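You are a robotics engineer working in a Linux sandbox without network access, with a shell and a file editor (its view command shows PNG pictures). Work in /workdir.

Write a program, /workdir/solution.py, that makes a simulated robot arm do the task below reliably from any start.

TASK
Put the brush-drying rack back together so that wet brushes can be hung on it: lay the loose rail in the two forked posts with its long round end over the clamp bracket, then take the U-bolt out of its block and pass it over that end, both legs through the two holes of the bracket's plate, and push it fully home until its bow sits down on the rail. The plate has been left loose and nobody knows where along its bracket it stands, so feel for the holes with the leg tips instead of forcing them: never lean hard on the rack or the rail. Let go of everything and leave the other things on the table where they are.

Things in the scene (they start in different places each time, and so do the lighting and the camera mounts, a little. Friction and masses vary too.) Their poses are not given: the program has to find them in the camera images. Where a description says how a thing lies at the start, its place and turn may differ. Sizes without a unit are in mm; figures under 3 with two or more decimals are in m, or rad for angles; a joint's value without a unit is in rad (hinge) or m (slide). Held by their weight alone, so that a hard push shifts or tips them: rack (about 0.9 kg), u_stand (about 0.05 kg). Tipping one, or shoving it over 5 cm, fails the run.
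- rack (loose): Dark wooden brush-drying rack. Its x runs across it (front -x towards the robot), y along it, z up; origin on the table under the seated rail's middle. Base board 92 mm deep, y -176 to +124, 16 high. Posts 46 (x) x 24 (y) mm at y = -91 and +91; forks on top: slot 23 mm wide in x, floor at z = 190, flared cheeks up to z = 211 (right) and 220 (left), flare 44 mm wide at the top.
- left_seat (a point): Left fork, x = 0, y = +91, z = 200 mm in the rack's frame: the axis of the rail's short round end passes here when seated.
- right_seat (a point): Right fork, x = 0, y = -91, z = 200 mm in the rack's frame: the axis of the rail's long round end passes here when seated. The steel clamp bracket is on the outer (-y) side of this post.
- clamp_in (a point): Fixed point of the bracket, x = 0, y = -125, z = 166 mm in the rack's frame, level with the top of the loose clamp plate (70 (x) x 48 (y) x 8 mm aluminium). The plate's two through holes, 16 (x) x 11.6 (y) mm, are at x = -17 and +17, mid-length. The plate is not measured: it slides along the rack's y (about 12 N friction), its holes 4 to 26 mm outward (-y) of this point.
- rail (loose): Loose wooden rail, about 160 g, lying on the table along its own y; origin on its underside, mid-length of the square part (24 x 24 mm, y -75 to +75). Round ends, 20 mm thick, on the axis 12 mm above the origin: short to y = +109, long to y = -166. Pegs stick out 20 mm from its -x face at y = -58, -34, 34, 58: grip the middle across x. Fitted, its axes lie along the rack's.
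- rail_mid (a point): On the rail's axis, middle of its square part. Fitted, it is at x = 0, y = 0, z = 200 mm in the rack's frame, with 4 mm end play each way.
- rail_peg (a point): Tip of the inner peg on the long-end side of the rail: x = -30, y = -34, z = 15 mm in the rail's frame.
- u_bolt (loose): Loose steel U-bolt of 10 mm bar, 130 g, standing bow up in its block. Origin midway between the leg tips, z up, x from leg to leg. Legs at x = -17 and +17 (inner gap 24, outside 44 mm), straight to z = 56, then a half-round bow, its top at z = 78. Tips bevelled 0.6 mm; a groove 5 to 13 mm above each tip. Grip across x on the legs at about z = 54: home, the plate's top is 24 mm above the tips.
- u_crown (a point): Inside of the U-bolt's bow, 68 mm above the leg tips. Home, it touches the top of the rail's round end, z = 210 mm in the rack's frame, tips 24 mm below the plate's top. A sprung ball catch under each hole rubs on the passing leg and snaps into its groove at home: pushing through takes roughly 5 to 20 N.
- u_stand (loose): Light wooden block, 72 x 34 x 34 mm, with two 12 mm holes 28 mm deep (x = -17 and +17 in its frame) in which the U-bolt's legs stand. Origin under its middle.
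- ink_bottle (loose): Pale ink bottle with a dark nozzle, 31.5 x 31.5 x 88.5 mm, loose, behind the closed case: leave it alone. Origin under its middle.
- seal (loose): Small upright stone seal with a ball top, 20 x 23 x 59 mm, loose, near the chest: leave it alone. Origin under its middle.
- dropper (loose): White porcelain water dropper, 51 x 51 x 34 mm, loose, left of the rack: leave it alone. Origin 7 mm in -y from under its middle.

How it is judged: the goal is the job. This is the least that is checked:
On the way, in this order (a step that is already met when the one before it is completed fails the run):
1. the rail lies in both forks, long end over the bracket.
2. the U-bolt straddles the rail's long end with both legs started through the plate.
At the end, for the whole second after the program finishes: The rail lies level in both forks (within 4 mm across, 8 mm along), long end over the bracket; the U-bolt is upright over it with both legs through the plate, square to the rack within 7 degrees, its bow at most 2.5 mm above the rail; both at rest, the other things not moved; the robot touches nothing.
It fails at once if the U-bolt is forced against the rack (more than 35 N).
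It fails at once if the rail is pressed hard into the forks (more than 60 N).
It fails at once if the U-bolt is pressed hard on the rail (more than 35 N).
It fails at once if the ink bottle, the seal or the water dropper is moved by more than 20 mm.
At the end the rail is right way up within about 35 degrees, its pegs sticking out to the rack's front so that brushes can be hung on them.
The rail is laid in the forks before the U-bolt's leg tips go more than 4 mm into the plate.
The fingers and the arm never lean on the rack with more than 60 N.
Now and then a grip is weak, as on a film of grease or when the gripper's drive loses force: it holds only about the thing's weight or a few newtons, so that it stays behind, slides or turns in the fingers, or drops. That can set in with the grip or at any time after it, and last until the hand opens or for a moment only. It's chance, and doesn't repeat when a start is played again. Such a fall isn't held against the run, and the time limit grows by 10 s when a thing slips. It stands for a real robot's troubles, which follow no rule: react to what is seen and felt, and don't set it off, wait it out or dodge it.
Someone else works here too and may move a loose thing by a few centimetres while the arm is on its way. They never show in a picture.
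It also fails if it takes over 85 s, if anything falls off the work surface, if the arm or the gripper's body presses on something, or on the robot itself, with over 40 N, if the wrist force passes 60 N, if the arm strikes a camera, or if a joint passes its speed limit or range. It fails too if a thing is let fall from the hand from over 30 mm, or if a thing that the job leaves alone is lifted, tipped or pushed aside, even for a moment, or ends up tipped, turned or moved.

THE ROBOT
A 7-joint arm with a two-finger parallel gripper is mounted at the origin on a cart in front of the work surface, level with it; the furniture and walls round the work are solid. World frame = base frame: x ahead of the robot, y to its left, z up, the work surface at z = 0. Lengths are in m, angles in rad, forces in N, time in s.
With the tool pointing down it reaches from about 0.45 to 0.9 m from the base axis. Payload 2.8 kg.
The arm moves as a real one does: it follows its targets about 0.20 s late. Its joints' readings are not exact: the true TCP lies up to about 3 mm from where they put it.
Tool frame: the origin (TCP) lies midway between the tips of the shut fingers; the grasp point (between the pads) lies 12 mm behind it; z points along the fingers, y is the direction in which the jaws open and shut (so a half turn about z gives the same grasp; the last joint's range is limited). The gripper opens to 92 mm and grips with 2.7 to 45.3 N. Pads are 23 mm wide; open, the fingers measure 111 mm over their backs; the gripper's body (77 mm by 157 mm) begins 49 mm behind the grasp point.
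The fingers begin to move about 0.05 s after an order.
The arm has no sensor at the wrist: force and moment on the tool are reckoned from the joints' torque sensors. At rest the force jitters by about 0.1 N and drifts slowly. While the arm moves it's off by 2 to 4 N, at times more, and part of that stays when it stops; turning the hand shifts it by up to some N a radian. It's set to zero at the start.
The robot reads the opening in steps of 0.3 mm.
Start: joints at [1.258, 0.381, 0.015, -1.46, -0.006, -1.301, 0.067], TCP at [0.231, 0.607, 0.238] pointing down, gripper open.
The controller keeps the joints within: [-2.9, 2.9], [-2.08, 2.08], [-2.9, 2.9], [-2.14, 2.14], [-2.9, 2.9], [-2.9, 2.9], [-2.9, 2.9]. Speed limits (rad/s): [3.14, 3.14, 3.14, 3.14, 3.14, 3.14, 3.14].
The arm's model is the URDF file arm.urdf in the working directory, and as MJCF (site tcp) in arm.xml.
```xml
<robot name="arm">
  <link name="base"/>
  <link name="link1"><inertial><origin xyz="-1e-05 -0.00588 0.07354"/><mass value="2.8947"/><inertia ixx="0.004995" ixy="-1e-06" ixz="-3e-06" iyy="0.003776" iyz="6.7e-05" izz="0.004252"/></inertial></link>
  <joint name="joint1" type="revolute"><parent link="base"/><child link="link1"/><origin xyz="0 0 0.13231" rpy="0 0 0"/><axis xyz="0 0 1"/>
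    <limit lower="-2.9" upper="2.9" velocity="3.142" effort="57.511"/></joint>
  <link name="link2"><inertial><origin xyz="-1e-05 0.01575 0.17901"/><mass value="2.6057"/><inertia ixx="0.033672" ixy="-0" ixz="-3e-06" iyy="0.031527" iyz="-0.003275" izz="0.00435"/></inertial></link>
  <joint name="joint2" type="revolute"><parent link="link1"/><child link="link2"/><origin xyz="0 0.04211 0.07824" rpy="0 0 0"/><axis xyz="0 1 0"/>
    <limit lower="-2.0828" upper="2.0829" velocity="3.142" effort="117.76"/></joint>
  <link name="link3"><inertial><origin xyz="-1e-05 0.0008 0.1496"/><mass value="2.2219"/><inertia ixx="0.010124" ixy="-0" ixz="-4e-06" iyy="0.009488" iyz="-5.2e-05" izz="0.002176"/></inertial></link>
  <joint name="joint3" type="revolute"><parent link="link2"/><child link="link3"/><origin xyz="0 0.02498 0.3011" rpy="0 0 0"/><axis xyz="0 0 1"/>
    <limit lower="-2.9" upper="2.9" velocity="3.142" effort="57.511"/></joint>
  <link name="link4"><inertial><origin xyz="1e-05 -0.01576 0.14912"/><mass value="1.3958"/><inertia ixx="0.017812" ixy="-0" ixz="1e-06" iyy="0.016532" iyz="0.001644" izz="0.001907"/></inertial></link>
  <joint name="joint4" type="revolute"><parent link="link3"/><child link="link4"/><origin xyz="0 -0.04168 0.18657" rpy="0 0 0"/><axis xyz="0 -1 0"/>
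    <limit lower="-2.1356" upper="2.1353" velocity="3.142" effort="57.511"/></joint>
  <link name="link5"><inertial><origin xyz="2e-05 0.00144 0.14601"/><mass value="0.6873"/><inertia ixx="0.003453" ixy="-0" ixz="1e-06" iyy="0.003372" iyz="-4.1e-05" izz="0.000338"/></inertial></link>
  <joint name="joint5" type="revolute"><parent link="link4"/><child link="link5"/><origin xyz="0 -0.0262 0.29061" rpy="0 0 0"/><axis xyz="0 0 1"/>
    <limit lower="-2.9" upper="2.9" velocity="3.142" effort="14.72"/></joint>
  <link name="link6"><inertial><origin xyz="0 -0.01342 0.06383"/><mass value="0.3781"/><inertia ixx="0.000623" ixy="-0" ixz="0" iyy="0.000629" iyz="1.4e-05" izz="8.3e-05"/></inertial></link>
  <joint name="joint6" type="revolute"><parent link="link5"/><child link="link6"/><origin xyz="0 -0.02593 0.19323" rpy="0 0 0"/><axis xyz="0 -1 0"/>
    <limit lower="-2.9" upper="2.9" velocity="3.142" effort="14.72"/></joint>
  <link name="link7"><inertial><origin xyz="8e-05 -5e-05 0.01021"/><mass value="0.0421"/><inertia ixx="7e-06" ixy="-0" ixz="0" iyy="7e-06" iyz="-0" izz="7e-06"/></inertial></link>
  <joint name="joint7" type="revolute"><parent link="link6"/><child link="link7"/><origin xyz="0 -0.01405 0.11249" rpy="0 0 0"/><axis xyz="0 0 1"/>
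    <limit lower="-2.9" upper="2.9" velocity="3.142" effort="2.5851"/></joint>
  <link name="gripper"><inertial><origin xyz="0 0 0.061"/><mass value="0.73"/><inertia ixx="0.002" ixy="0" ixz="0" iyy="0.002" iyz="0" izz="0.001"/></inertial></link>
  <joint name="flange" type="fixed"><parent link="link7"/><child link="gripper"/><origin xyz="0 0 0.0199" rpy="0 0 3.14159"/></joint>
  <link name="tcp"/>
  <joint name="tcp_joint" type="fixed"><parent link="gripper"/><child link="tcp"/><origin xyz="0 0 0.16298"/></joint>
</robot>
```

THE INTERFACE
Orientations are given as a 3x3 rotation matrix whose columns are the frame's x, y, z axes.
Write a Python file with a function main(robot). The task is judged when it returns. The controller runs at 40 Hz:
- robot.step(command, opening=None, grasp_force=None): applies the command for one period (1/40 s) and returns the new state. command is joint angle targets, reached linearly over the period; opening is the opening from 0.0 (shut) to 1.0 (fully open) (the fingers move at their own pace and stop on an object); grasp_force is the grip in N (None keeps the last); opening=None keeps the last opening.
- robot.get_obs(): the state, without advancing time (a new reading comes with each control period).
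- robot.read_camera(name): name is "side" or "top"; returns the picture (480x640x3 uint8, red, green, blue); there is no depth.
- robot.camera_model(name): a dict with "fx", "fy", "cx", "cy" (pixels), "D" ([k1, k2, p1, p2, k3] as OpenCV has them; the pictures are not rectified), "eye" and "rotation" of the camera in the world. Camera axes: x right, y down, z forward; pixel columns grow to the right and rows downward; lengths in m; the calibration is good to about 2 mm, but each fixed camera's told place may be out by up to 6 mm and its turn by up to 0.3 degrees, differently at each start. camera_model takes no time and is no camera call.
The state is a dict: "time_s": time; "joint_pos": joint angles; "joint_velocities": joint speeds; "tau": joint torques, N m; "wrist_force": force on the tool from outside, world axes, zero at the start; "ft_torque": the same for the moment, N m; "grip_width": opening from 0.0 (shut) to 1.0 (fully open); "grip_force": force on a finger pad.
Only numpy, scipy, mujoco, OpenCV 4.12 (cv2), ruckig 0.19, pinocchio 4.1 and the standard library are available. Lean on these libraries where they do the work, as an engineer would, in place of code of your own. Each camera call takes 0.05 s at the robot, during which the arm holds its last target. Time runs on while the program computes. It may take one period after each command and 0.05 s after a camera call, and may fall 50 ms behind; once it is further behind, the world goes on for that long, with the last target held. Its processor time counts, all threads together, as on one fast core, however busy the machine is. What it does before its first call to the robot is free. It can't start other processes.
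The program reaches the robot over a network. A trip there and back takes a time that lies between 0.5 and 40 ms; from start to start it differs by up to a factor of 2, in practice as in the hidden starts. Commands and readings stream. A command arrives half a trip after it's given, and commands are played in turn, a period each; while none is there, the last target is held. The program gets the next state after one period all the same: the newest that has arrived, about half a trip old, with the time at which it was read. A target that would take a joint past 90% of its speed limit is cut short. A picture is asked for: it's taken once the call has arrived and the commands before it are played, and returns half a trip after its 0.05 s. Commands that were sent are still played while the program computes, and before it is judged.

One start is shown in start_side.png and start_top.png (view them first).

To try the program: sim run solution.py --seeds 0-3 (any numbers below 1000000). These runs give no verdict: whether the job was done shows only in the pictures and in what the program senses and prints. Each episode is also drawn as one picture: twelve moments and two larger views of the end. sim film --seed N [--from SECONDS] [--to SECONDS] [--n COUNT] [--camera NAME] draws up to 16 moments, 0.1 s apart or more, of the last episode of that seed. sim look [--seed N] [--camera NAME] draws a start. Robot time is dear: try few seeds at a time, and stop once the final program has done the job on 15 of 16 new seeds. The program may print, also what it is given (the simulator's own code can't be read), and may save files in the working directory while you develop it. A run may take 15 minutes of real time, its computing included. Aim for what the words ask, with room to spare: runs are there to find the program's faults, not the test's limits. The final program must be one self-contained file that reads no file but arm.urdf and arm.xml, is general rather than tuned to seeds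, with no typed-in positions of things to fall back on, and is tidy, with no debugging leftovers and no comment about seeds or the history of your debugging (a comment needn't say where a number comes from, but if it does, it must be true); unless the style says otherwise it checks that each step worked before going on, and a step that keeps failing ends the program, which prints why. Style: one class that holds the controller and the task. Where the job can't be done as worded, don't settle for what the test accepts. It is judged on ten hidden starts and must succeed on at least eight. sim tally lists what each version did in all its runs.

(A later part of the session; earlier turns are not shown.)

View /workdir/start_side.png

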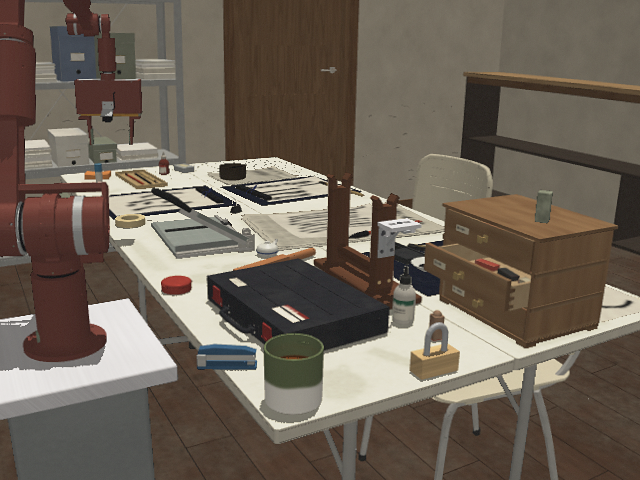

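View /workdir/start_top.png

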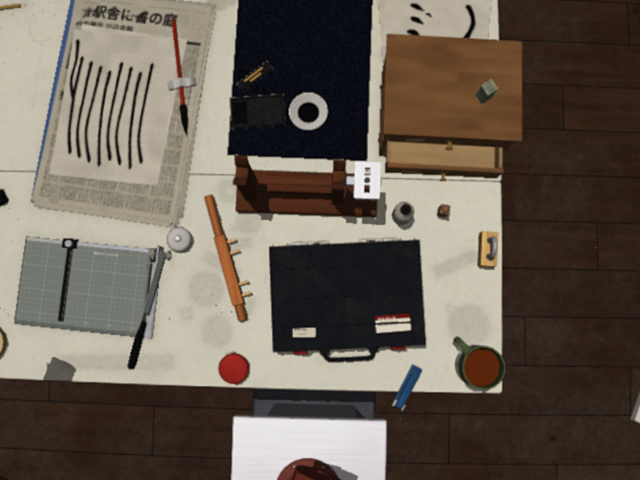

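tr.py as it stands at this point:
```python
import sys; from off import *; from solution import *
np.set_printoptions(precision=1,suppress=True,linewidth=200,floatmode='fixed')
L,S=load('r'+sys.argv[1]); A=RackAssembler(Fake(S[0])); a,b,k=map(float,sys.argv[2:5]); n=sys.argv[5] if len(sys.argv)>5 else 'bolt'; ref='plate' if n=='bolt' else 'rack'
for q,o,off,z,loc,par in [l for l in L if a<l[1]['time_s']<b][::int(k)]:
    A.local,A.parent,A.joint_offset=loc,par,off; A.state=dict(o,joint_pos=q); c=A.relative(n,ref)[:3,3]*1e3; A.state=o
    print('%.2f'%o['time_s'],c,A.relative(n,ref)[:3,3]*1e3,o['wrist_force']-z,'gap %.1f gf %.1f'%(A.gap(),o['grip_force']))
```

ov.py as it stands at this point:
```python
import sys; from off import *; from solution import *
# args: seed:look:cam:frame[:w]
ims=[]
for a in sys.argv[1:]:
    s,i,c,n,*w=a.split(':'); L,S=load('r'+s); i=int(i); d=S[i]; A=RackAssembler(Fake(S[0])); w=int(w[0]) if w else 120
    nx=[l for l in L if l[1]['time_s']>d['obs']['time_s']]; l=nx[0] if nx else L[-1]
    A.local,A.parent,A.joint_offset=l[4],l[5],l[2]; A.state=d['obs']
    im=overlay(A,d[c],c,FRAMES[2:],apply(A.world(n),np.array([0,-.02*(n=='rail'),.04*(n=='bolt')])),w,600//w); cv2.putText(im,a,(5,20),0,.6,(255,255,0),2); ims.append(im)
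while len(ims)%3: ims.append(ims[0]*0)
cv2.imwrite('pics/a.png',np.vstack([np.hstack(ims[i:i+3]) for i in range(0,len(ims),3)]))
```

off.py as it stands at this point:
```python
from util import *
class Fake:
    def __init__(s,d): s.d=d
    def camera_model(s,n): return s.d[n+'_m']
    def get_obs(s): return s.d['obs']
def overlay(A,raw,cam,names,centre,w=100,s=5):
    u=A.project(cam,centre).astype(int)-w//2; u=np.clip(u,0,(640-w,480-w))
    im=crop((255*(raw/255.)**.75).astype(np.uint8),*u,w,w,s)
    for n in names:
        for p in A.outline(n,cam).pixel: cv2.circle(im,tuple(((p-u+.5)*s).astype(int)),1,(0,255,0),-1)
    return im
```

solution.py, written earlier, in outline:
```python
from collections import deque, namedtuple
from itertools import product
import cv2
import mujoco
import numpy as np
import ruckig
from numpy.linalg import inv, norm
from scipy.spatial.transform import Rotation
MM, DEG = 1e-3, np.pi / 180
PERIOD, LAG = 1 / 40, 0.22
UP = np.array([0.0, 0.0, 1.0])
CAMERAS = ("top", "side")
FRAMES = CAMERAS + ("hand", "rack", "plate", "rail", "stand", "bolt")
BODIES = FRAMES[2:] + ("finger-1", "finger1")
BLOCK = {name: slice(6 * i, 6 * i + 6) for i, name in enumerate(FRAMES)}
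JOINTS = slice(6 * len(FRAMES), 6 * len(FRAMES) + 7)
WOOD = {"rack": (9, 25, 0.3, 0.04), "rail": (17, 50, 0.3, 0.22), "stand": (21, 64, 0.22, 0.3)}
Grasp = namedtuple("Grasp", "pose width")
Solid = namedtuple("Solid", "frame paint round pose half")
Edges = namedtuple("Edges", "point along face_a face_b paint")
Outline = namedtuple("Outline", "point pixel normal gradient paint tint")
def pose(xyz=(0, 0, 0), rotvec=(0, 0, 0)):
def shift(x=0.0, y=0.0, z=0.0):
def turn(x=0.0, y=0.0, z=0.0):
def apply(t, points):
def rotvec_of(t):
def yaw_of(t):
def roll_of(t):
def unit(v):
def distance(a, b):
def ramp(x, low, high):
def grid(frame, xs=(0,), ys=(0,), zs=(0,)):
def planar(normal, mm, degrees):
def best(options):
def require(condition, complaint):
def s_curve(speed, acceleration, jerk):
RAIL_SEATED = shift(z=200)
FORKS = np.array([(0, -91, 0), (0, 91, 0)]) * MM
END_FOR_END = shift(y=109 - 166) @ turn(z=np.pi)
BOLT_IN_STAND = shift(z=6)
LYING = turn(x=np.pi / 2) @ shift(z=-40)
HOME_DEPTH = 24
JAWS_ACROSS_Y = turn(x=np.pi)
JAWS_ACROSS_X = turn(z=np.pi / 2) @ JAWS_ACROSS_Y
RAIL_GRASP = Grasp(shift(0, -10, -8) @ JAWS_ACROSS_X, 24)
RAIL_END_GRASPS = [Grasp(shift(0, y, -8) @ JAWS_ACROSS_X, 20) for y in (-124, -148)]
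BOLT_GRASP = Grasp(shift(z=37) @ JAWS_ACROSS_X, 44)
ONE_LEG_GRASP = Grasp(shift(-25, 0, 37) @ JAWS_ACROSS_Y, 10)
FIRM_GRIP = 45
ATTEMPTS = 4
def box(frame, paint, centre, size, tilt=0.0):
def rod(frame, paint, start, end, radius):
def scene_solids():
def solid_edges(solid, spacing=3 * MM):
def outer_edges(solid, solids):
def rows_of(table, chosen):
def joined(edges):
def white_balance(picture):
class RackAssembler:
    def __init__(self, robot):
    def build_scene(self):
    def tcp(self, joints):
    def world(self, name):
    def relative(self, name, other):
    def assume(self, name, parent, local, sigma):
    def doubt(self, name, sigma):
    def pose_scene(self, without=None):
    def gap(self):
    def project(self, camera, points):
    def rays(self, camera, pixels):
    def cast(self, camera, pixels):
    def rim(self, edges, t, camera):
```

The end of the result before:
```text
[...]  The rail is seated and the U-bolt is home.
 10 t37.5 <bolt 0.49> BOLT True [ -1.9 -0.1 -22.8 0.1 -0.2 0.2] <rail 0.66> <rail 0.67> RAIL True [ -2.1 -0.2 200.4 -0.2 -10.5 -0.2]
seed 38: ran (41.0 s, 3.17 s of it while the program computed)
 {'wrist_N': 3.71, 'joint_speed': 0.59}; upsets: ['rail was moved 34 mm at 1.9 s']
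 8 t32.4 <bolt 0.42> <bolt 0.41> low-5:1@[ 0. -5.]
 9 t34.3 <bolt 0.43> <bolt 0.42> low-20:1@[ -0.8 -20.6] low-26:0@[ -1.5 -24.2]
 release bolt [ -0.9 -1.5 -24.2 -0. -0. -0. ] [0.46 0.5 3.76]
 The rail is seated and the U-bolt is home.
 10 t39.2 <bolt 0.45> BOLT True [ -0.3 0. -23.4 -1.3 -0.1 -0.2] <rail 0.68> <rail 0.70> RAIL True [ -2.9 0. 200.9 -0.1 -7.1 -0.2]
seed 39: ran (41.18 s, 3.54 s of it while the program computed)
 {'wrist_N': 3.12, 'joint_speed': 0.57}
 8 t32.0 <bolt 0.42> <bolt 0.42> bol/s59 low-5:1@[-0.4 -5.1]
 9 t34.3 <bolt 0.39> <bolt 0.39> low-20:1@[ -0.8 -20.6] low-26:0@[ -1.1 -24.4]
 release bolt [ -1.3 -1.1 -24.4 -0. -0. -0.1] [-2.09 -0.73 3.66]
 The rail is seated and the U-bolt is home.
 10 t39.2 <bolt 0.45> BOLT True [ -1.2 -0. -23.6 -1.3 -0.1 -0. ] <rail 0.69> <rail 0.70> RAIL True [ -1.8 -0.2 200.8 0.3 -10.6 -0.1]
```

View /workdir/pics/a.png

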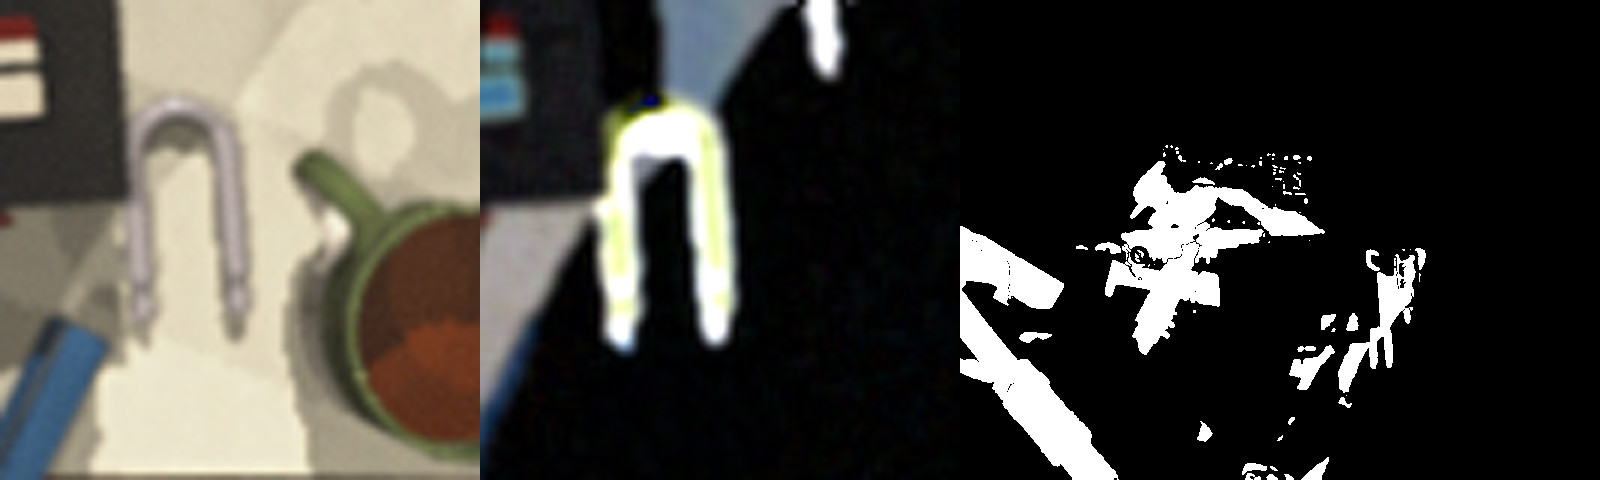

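```bash
cd /workdir; python tr.py 31 7.6 9.6 4 rail; python tr.py 34 36.0 37.9 4;  python tr.py 32 30.8 32.2 4; sim film --seed 31 --from 7.5 --to 9.7 --n 9 --camera side
```

```text
7.62 [-279.9   86.1   12.0] [-279.9   86.1   12.0] [ 1.2 -0.2 -0.7] gap 56.0 gf 0.0
7.72 [-279.9   86.1   12.0] [-279.9   86.1   12.0] [ 1.7  0.0 -0.9] gap 56.0 gf 0.0
7.82 [-279.9   86.1   12.0] [-279.9   86.1   12.0] [ 1.7 -0.2 -0.5] gap 56.0 gf 0.0
7.92 [-279.9   86.1   12.0] [-279.9   86.1   12.0] [ 1.5 -0.3 -0.6] gap 56.0 gf 0.0
8.02 [-279.9   86.1   12.0] [-279.9   86.1   12.0] [ 1.5 -0.1 -0.7] gap 47.1 gf 0.0
8.12 [-279.9   86.1   12.0] [-279.9   86.1   12.0] [ 0.4 -1.1  0.9] gap 23.9 gf 11.7
8.22 [-279.9   86.1   12.0] [-279.9   86.1   12.0] [ 1.0  0.2 -0.3] gap 23.9 gf 45.0
8.32 [-279.8   86.1   12.6] [-279.9   86.2   12.0] [ 0.7  0.3 -0.2] gap 23.9 gf 45.0
8.42 [-279.8   86.1   19.4] [-279.9   86.2   12.0] [ 0.6  0.2 -0.1] gap 23.9 gf 45.0
8.52 [-279.8   86.1   34.2] [-280.7   85.4   12.7] [-0.4  0.1 -2.3] gap 23.9 gf 45.0
8.62 [-279.8   86.1   57.0] [-281.6   83.6   19.0] [-1.3 -0.6 -3.5] gap 23.9 gf 45.0
8.72 [-279.8   86.1   87.8] [-281.0   83.7   33.4] [-0.1 -0.0 -3.8] gap 23.9 gf 45.0
8.82 [-279.8   86.1  125.9] [-280.5   84.0   55.0] [ 0.2 -0.3 -4.0] gap 23.9 gf 45.0
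8.92 [-279.8   86.1  165.4] [-280.1   84.5   84.0] [ 0.5 -0.8 -2.7] gap 23.9 gf 45.0
9.02 [-279.8   86.1  199.2] [-279.5   85.1  118.8] [ 0.6  0.3 -2.3] gap 23.9 gf 45.0
9.12 [-279.8   86.1  225.0] [-279.0   85.6  154.9] [-0.0 -0.5 -2.2] gap 23.9 gf 45.0
9.22 [-279.8   86.0  242.9] [-279.5   85.7  187.3] [-0.3 -0.0 -2.0] gap 23.9 gf 45.0
9.32 [-277.0   85.3  252.7] [-280.5   86.6  213.8] [ 0.3  0.3 -2.1] gap 23.9 gf 45.0
9.42 [-266.2   82.3  255.0] [-280.4   86.6  233.1] [-0.8 -0.3 -1.4] gap 23.9 gf 45.0
9.52 [-246.2   76.8  255.0] [-276.9   85.6  245.1] [-0.5  0.9 -1.7] gap 23.9 gf 45.0
36.01 [ -0.6  -0.5 -23.1] [ -0.6  -0.6 -21.3] [ 0.0  0.8 -1.0] gap 43.3 gf 45.0
36.11 [ -0.6  -0.6 -23.7] [ -0.5  -0.6 -22.0] [ 0.2  1.4 -0.8] gap 43.3 gf 45.0
36.21 [ -0.6  -0.6 -24.4] [ -0.4  -0.6 -22.7] [ 0.3  0.7 -1.0] gap 43.3 gf 45.0
36.31 [ -0.6  -0.6 -24.8] [ -0.5  -0.6 -23.1] [0.3 0.2 0.2] gap 43.3 gf 45.0
36.41 [ -0.6  -0.6 -24.6] [ -0.6  -0.7 -23.3] [-0.1  0.2  0.9] gap 43.3 gf 45.0
36.51 [ -0.6  -0.6 -24.9] [ -0.6  -0.8 -23.7] [0.2 0.4 1.7] gap 43.3 gf 45.0
36.61 [ -0.6  -0.7 -25.1] [ -0.6  -0.9 -24.0] [-0.1  0.0  1.6] gap 43.3 gf 45.0
36.71 [ -0.6  -0.7 -25.2] [ -0.5  -1.0 -24.2] [ 0.0 -0.2  2.4] gap 43.3 gf 45.0
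36.81 [ -0.6  -0.8 -25.3] [ -0.5  -1.0 -24.5] [ 0.2 -0.3  2.9] gap 43.3 gf 45.0
36.91 [ -0.5  -0.8 -25.4] [ -0.5  -1.0 -24.7] [ 0.1 -0.8  3.0] gap 43.3 gf 45.0
37.01 [ -0.5  -0.8 -25.5] [ -0.5  -1.0 -24.8] [-0.1 -0.6  3.3] gap 43.3 gf 45.0
37.11 [ -0.5  -0.9 -25.7] [ -0.5  -1.0 -25.0] [ 0.0 -0.6  3.4] gap 43.3 gf 45.0
37.21 [ -0.5  -0.9 -25.9] [ -0.5  -1.0 -25.2] [ 0.1 -0.7  3.3] gap 43.3 gf 45.0
37.31 [ -0.5  -0.9 -25.9] [ -0.5  -1.0 -25.4] [-0.2 -0.6  3.7] gap 43.3 gf 45.0
37.41 [ -0.5  -1.0 -25.4] [ -0.5  -1.0 -25.4] [ 0.2 -0.5  4.1] gap 43.3 gf 45.0
37.51 [ -0.5  -1.0 -25.4] [ -0.5  -1.0 -25.4] [-0.1  0.7  0.1] gap 54.5 gf 0.0
37.61 [ -0.5  -1.0 -25.4] [ -0.5  -1.0 -25.4] [0.0 0.2 0.5] gap 60.2 gf 0.0
37.71 [ -0.5  -1.0 -25.4] [ -0.5  -1.0 -25.4] [ 0.1 -0.0  0.5] gap 60.8 gf 0.0
37.81 [ -0.5  -1.0 -25.4] [ -0.5  -1.0 -25.4] [0.1 0.2 0.7] gap 60.8 gf 0.0
30.81 [ -47.3 -236.6 -160.0] [ -47.3 -236.6 -160.0] [0.4 0.9 0.1] gap 21.0 gf 0.0
30.91 [ -47.3 -236.6 -160.0] [ -47.3 -236.6 -160.0] [0.1 0.6 0.2] gap 8.9 gf 45.0
31.01 [ -47.2 -236.6 -159.9] [ -47.3 -236.6 -160.0] [0.1 0.6 0.2] gap 8.9 gf 45.0
31.11 [ -47.2 -236.6 -158.4] [ -47.3 -236.6 -160.0] [ 0.0  0.5 -0.1] gap 9.9 gf 8.0
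31.21 [ -47.2 -236.6 -156.9] [ -47.3 -236.6 -160.0] [0.0 0.5 0.1] gap 9.9 gf 2.7
31.31 [ -47.2 -236.6 -155.4] [ -47.8 -236.4 -160.0] [ 0.6  0.8 -0.1] gap 9.9 gf 2.7
31.41 [ -47.2 -236.6 -154.1] [ -48.6 -236.1 -159.8] [ 0.5  0.9 -0.8] gap 9.9 gf 2.7
31.51 [ -47.2 -236.6 -153.9] [ -49.1 -236.1 -158.4] [-0.5  0.1 -0.8] gap 9.9 gf 2.7
31.61 [ -47.2 -236.6 -149.2] [ -49.0 -236.1 -156.9] [-0.2 -0.7 -0.9] gap 9.9 gf 2.7
31.71 [ -47.2 -236.6 -141.3] [ -48.7 -236.2 -154.6] [-0.2 -0.1 -0.6] gap 9.9 gf 2.7
31.81 [ -47.2 -236.6 -133.3] [ -48.4 -236.3 -149.7] [-0.2 -0.6 -1.0] gap 9.9 gf 2.7
31.91 [ -47.2 -236.6 -125.3] [ -48.1 -236.5 -142.8] [-0.1 -0.7 -0.9] gap 9.9 gf 2.7
32.01 [ -47.2 -236.6 -120.4] [ -48.0 -236.7 -135.1] [-0.5 -0.9 -0.3] gap 9.2 gf 2.6
32.13 [ -47.2 -236.6 -120.1] [ -46.8 -236.4 -126.2] [-0.7  0.6 -0.4] gap 1.0 gf 0.0
picture: /workdir/pics/part_0_31.png
```

```bash
cd /workdir; python tr.py 31 9.6 11.6 3 rail; sim film --seed 31 --from 9.3 --to 11.1 --n 9 --camera side
```

```text
9.62 [-221.4   70.0  255.0] [-266.4   82.6  251.5] [-0.7 -0.1 -2.4] gap 23.9 gf 45.0
9.69 [-202.6   64.7  255.0] [-253.8   79.2  253.5] [-0.7  1.2 -3.0] gap 23.9 gf 45.0
9.77 [-183.9   59.4  255.0] [-238.3   75.1  254.5] [-0.4  0.8 -3.1] gap 23.9 gf 45.0
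9.84 [-165.4   54.1  255.0] [-221.1   70.5  254.9] [ 1.0 -0.4 -2.5] gap 23.9 gf 45.0
9.92 [-147.1   48.7  255.0] [-203.1   65.6  255.0] [ 0.9  0.9 -2.2] gap 23.9 gf 45.0
9.99 [-128.9   43.3  255.0] [-184.9   60.5  255.0] [ 0.8  1.3 -2.3] gap 23.9 gf 45.0
10.07 [-110.8   37.7  255.0] [-166.6   55.3  254.9] [ 0.0  1.3 -2.7] gap 23.9 gf 45.0
10.14 [-92.8  32.0 255.0] [-148.3   49.9  254.8] [ 0.6  1.7 -1.4] gap 23.9 gf 45.0
10.22 [-75.0  26.2 255.0] [-130.2   44.5  254.7] [-0.2  3.4 -1.9] gap 23.9 gf 45.0
10.29 [-57.2  20.3 255.0] [-112.4   38.9  254.7] [-0.2  2.7 -1.8] gap 23.9 gf 45.0
10.37 [-39.5  14.2 255.0] [-94.6  33.2 254.6] [ 0.1  2.2 -2.6] gap 23.9 gf 45.0
10.44 [-23.3   8.5 255.0] [-76.8  27.6 254.5] [ 1.0  2.9 -2.0] gap 23.9 gf 45.0
10.52 [-10.9   4.0 255.0] [-59.3  21.8 254.4] [-0.1  3.4 -3.6] gap 23.9 gf 45.0
10.59 [ -3.4   1.3 255.0] [-42.7  16.0 254.3] [-0.8  2.7 -2.1] gap 23.9 gf 45.0
10.67 [ -0.4   0.2 255.0] [-28.3  10.3 254.3] [-0.2  3.5 -2.7] gap 23.9 gf 45.0
10.74 [ -0.0   0.0 255.0] [-17.0   4.3 254.4] [ 0.7  2.9 -1.5] gap 23.9 gf 45.0
10.82 [ -0.0   0.0 255.0] [-10.1   1.8 254.4] [ 0.1  4.4 -2.7] gap 23.9 gf 45.0
10.89 [ -0.0   0.0 255.0] [ -6.2   0.3 254.5] [-0.8  2.8 -2.6] gap 23.9 gf 45.0
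10.97 [ -0.0   0.0 255.0] [ -3.8  -0.5 254.7] [-0.6  3.1 -2.2] gap 23.9 gf 45.0
11.04 [ -0.0   0.0 255.0] [ -2.3  -0.7 254.9] [-0.4  3.3 -2.4] gap 23.9 gf 45.0
11.12 [ -0.0   0.0 255.0] [ -1.4  -0.6 255.0] [-0.6  3.4 -2.1] gap 23.9 gf 45.0
11.19 [ -0.0   0.0 255.0] [ -0.8  -0.6 255.0] [-0.9  3.2 -2.0] gap 23.9 gf 45.0
11.27 [ -0.0   0.0 255.0] [ -0.5  -0.5 255.0] [-0.4  3.3 -2.3] gap 23.9 gf 45.0
picture: /workdir/pics/part_1_31.png
```

```bash
cd /workdir; python tr.py 31 7.95 8.3 1 rail; python ov.py 31:0:top:rail:200 31:1:top:rail:200 31:1:side:rail:200 31:2:side:rail:200 31:3:side:rail 31:5:top:rack:300
```

View /workdir/pics/a.png

View /workdir/pics/part_0_31.png

```text
7.97 [-279.9   86.1   12.0] [-279.9   86.1   12.0] [ 1.6 -0.3 -0.7] gap 55.1 gf 0.0
7.99 [-279.9   86.1   12.0] [-279.9   86.1   12.0] [ 1.5 -0.2 -0.7] gap 51.9 gf 0.0
8.02 [-279.9   86.1   12.0] [-279.9   86.1   12.0] [ 1.5 -0.1 -0.7] gap 47.1 gf 0.0
8.04 [-279.9   86.1   12.0] [-279.9   86.1   12.0] [ 1.5 -0.1 -0.7] gap 42.0 gf 0.0
8.07 [-279.9   86.1   12.0] [-279.9   86.1   12.0] [ 1.6 -0.1 -0.7] gap 36.0 gf 0.0
8.09 [-279.9   86.1   12.0] [-279.9   86.1   12.0] [ 1.5 -0.1 -0.7] gap 29.9 gf 0.0
8.12 [-279.9   86.1   12.0] [-279.9   86.1   12.0] [ 0.4 -1.1  0.9] gap 23.9 gf 11.7
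8.14 [-279.9   86.1   12.0] [-279.9   86.1   12.0] [ 1.3 -0.2 -0.5] gap 23.9 gf 45.0
8.17 [-279.9   86.1   12.0] [-279.9   86.1   12.0] [ 1.0 -0.0  0.2] gap 23.9 gf 45.0
8.19 [-279.9   86.1   12.0] [-279.9   86.1   12.0] [ 1.0 -0.2  0.1] gap 23.9 gf 45.0
8.22 [-279.9   86.1   12.0] [-279.9   86.1   12.0] [ 1.0  0.2 -0.3] gap 23.9 gf 45.0
8.24 [-279.9   86.1   12.0] [-279.9   86.1   12.0] [ 0.9 -0.1  0.2] gap 23.9 gf 45.0
8.27 [-279.8   86.1   11.9] [-279.9   86.2   12.0] [ 1.0 -0.0 -0.1] gap 23.9 gf 45.0
8.29 [-279.8   86.1   12.1] [-279.9   86.2   12.0] [ 0.8 -0.1  0.2] gap 23.9 gf 45.0
```

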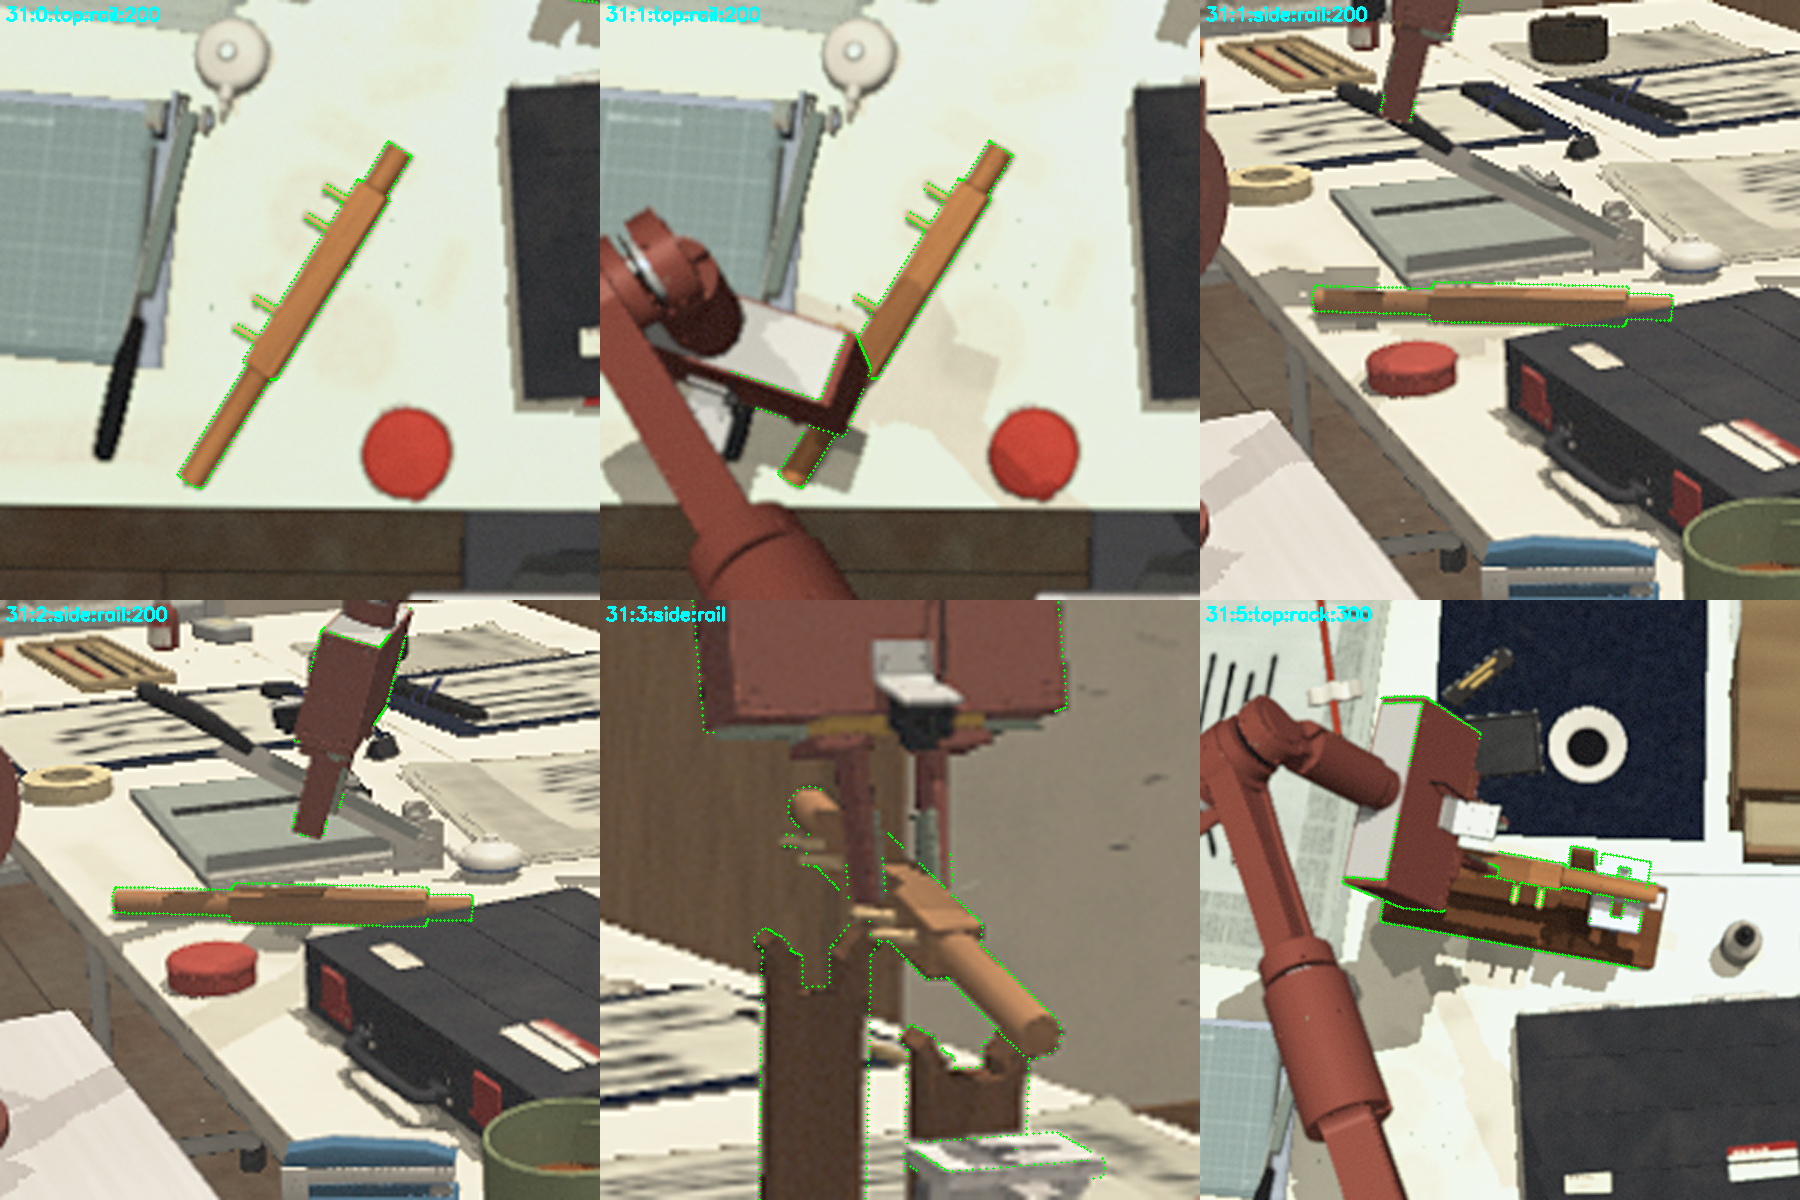

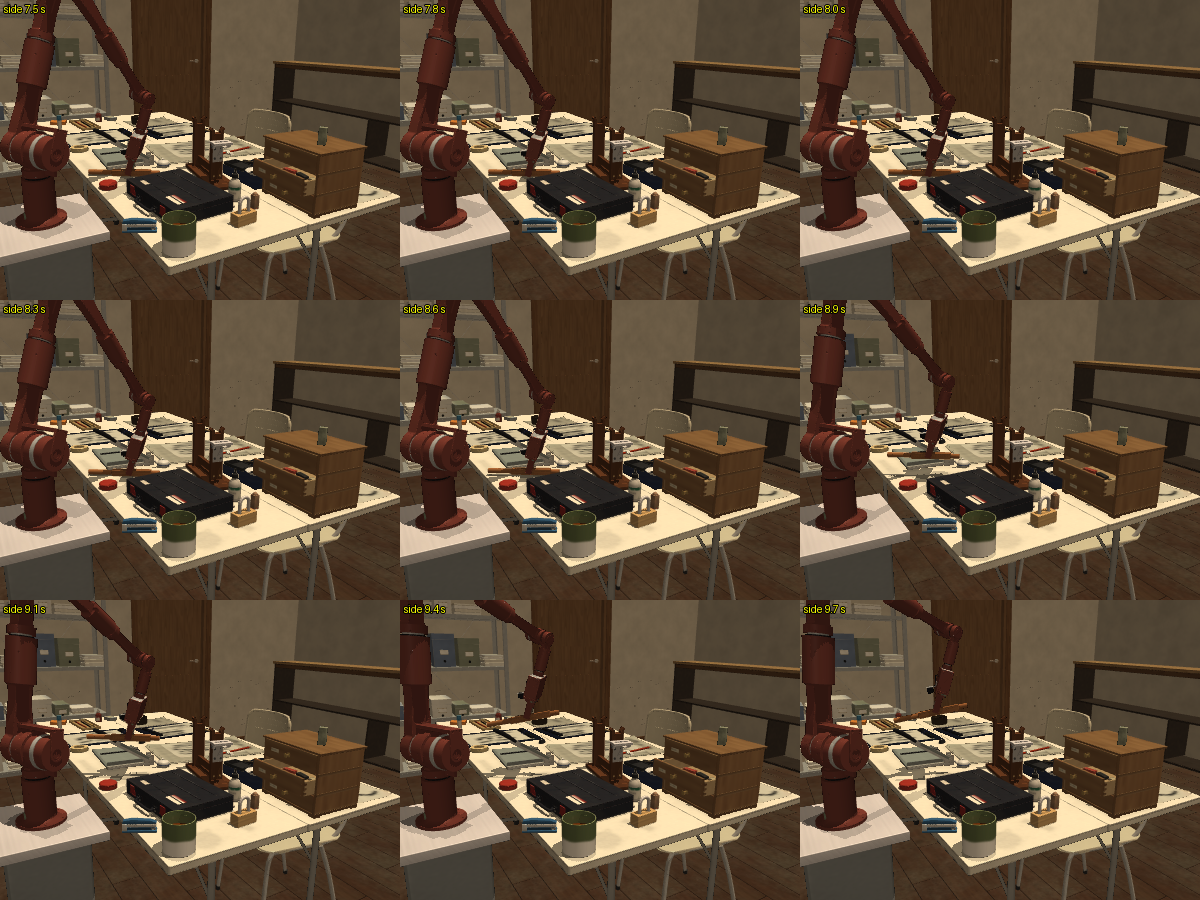

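```bash
cd /workdir; cat > t6.py <<'E'
from off import *; from solution import *
ims=[]
for s in (31,4,38):
    L,S=load(f'r{s}'); ims.append(np.vstack([crop(S[0]['top'],90,230,120,160,5),crop(S[0]['side'],130,170,120,100,5)]))
cv2.imwrite('pics/a.png',np.hstack(ims))
E
python t6.py
```

View /workdir/pics/a.png

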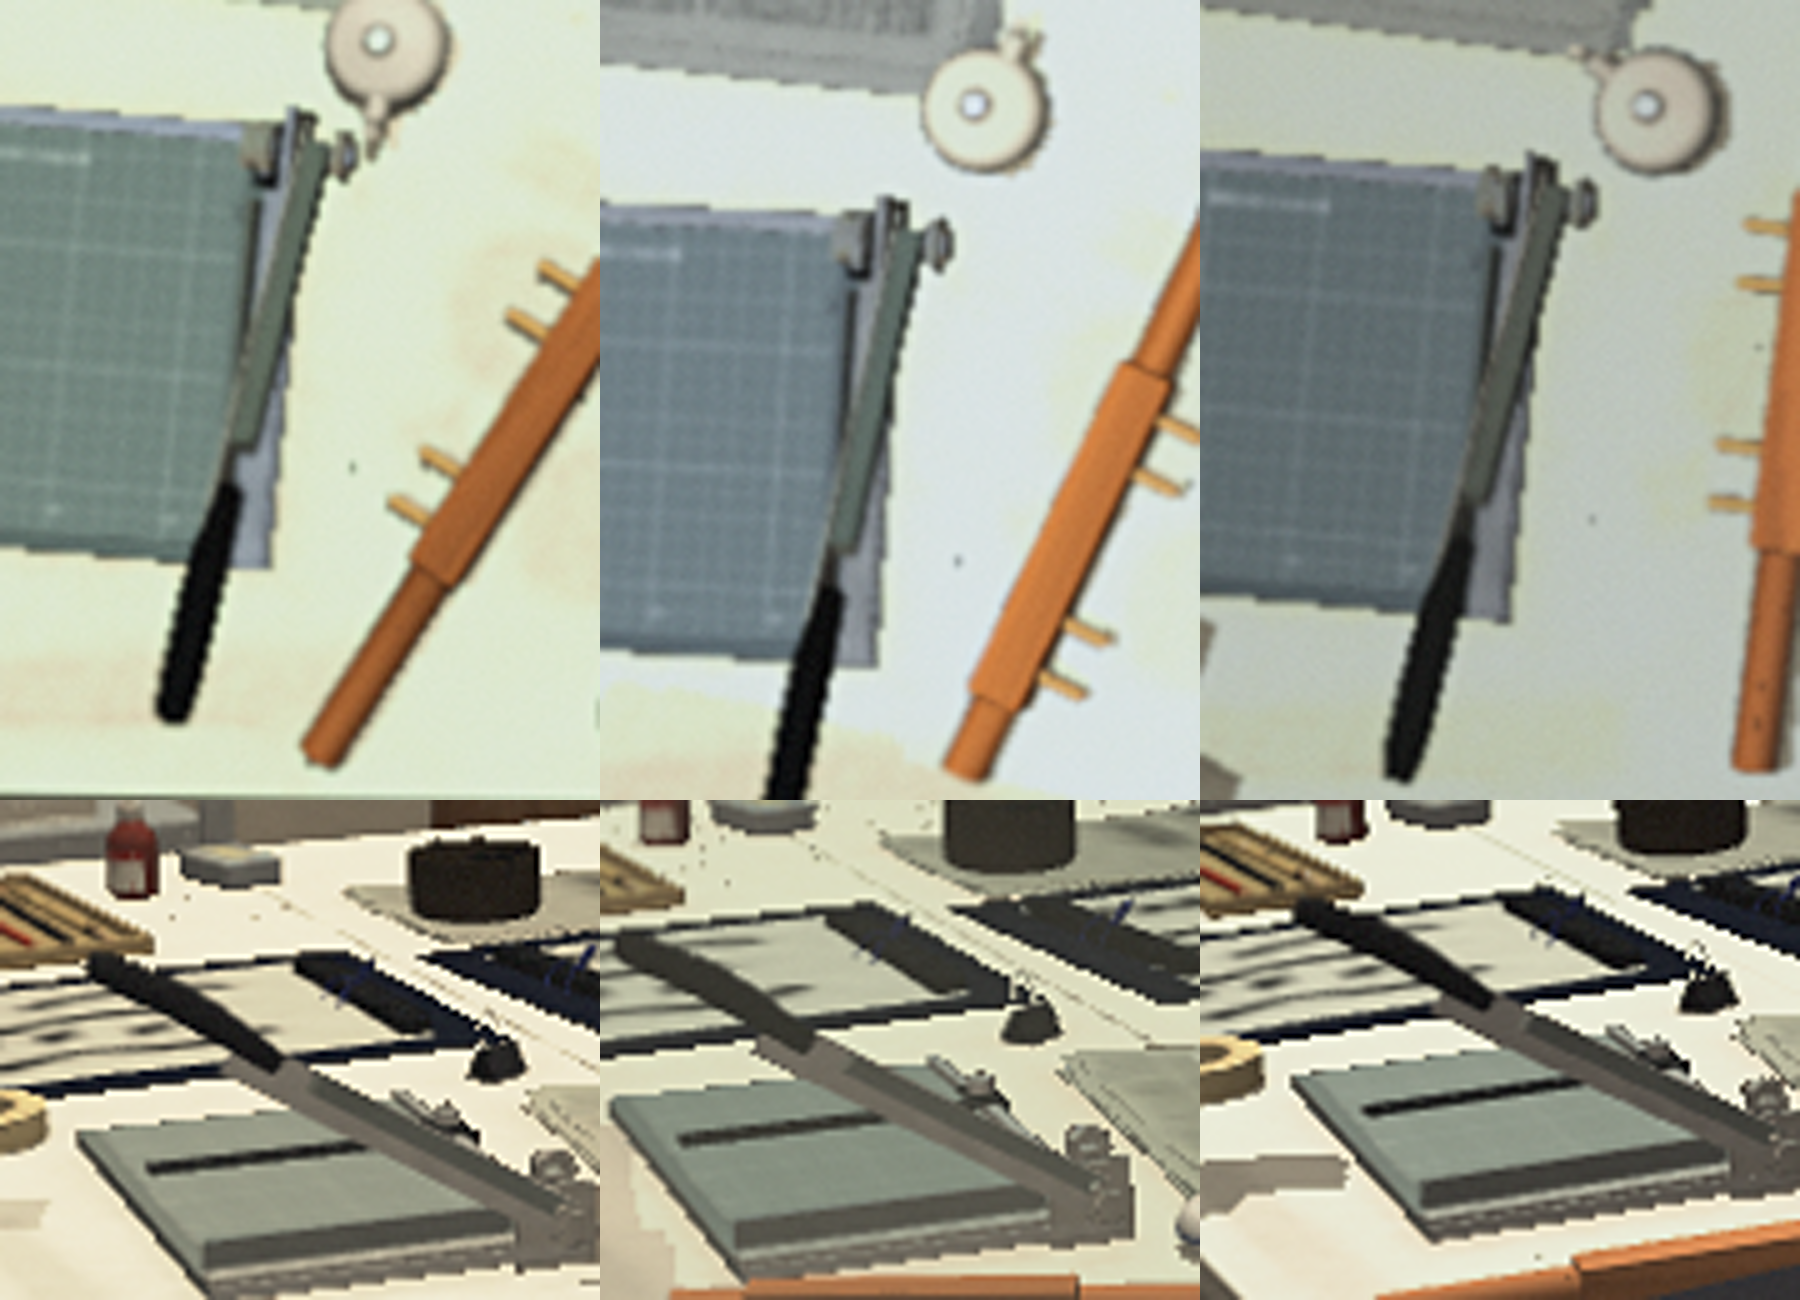

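```bash
cd /workdir; cat > t7.py <<'E'
from off import *; from solution import *; import sys
def setup(s):
    L,S=load(f'r{s}'); A=RackAssembler(Fake(S[0])); A.local=S[-1]['local']; return A,L
def tri(A,a,b,o):
    r=A.rays('top',[90+(a[0]-o)/5-.5,230+a[1]/5-.5])[0]; s=A.rays('side',[130+(b[0]-o)/5-.5,170+(b[1]-800)/5-.5])[0]; e,f=A.local['top'][:3,3],A.local['side'][:3,3]
    t=np.linalg.lstsq(np.c_[r,-s],f-e)[0]; print(((e+t[0]*r)*1e3).round(),((f+t[1]*s)*1e3).round()); return e+t[0]*r
A,_=setup(38); tri(A,(1400,775),(1298,910),1200)
A,_=setup(31); a=tri(A,(172,718),(92,963),0); b=tri(A,(312,165),(545,1215),0)
P=np.linspace(a,b,40)
for s in sys.argv[1:]:
    A,L=setup(s); H=[];R=[]
    for q,o,off,z,loc,par in L[:450]:
        A.local,A.parent,A.joint_offset,A.state=loc,par,off,o
        p=apply(inv(A.world('hand')),P)*1e3
        d=min(norm(np.maximum(abs(p-c)-h,0),axis=1).min() for c,h in (((0,0,-112),(22,79,51)),((0,0,-30),(12,40,30)),((-42,0,-84),(20,16,22))))-9
        H.append((round(d),round(o['time_s'],1))); p=apply(inv(A.world('rail')),P)*1e3
        R.append((round(norm(np.maximum(abs(p-(0,-28,0))-(0,137,0),0),axis=1).min()-20),round(o['time_s'],1)))
    print(s,min(H),min(R),(L[200][4]['rail'][:2,3]*1e3).round())
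E
python t7.py 3 4 5 6 15 16 17 18 19 28 29 30 31 32 33 34 35 36 37 38 39
```

```text
[257. 330. 176.] [255. 331. 176.]
[256. 331. 177.] [257. 330. 177.]
[477. 318.  30.] [472. 320.  30.]
3 (13, 2.7) (9, 9.4) [387. 223.]
4 (-7, 2.5) (9, 8.2) [360. 253.]
5 (17, 2.6) (26, 8.3) [398. 222.]
6 (5, 2.5) (74, 0.9) [410. 216.]
15 (1, 2.7) (98, 1.1) [394. 201.]
16 (14, 2.6) (36, 9.1) [434. 203.]
17 (14, 2.4) (88, 0.8) [425. 208.]
18 (-2, 7.4) (-18, 9.5) [429. 242.]
19 (22, 2.7) (87, 8.9) [400. 191.]
28 (-3, 2.9) (12, 9.6) [369. 241.]
29 (6, 2.3) (100, 9.1) [387. 187.]
30 (25, 2.3) (103, 1.1) [443. 175.]
31 (-7, 2.7) (-6, 9.2) [372. 245.]
32 (16, 7.7) (71, 1.0) [435. 217.]
33 (8, 8.7) (62, 9.1) [462. 237.]
34 (19, 2.9) (79, 1.4) [417. 204.]
35 (17, 2.9) (34, 9.7) [417. 220.]
36 (11, 2.8) (103, 9.3) [412. 193.]
37 (3, 2.4) (88, 0.9) [394. 206.]
38 (12, 2.5) (88, 1.0) [440. 193.]
39 (16, 2.8) (47, 9.4) [414. 207.]
```

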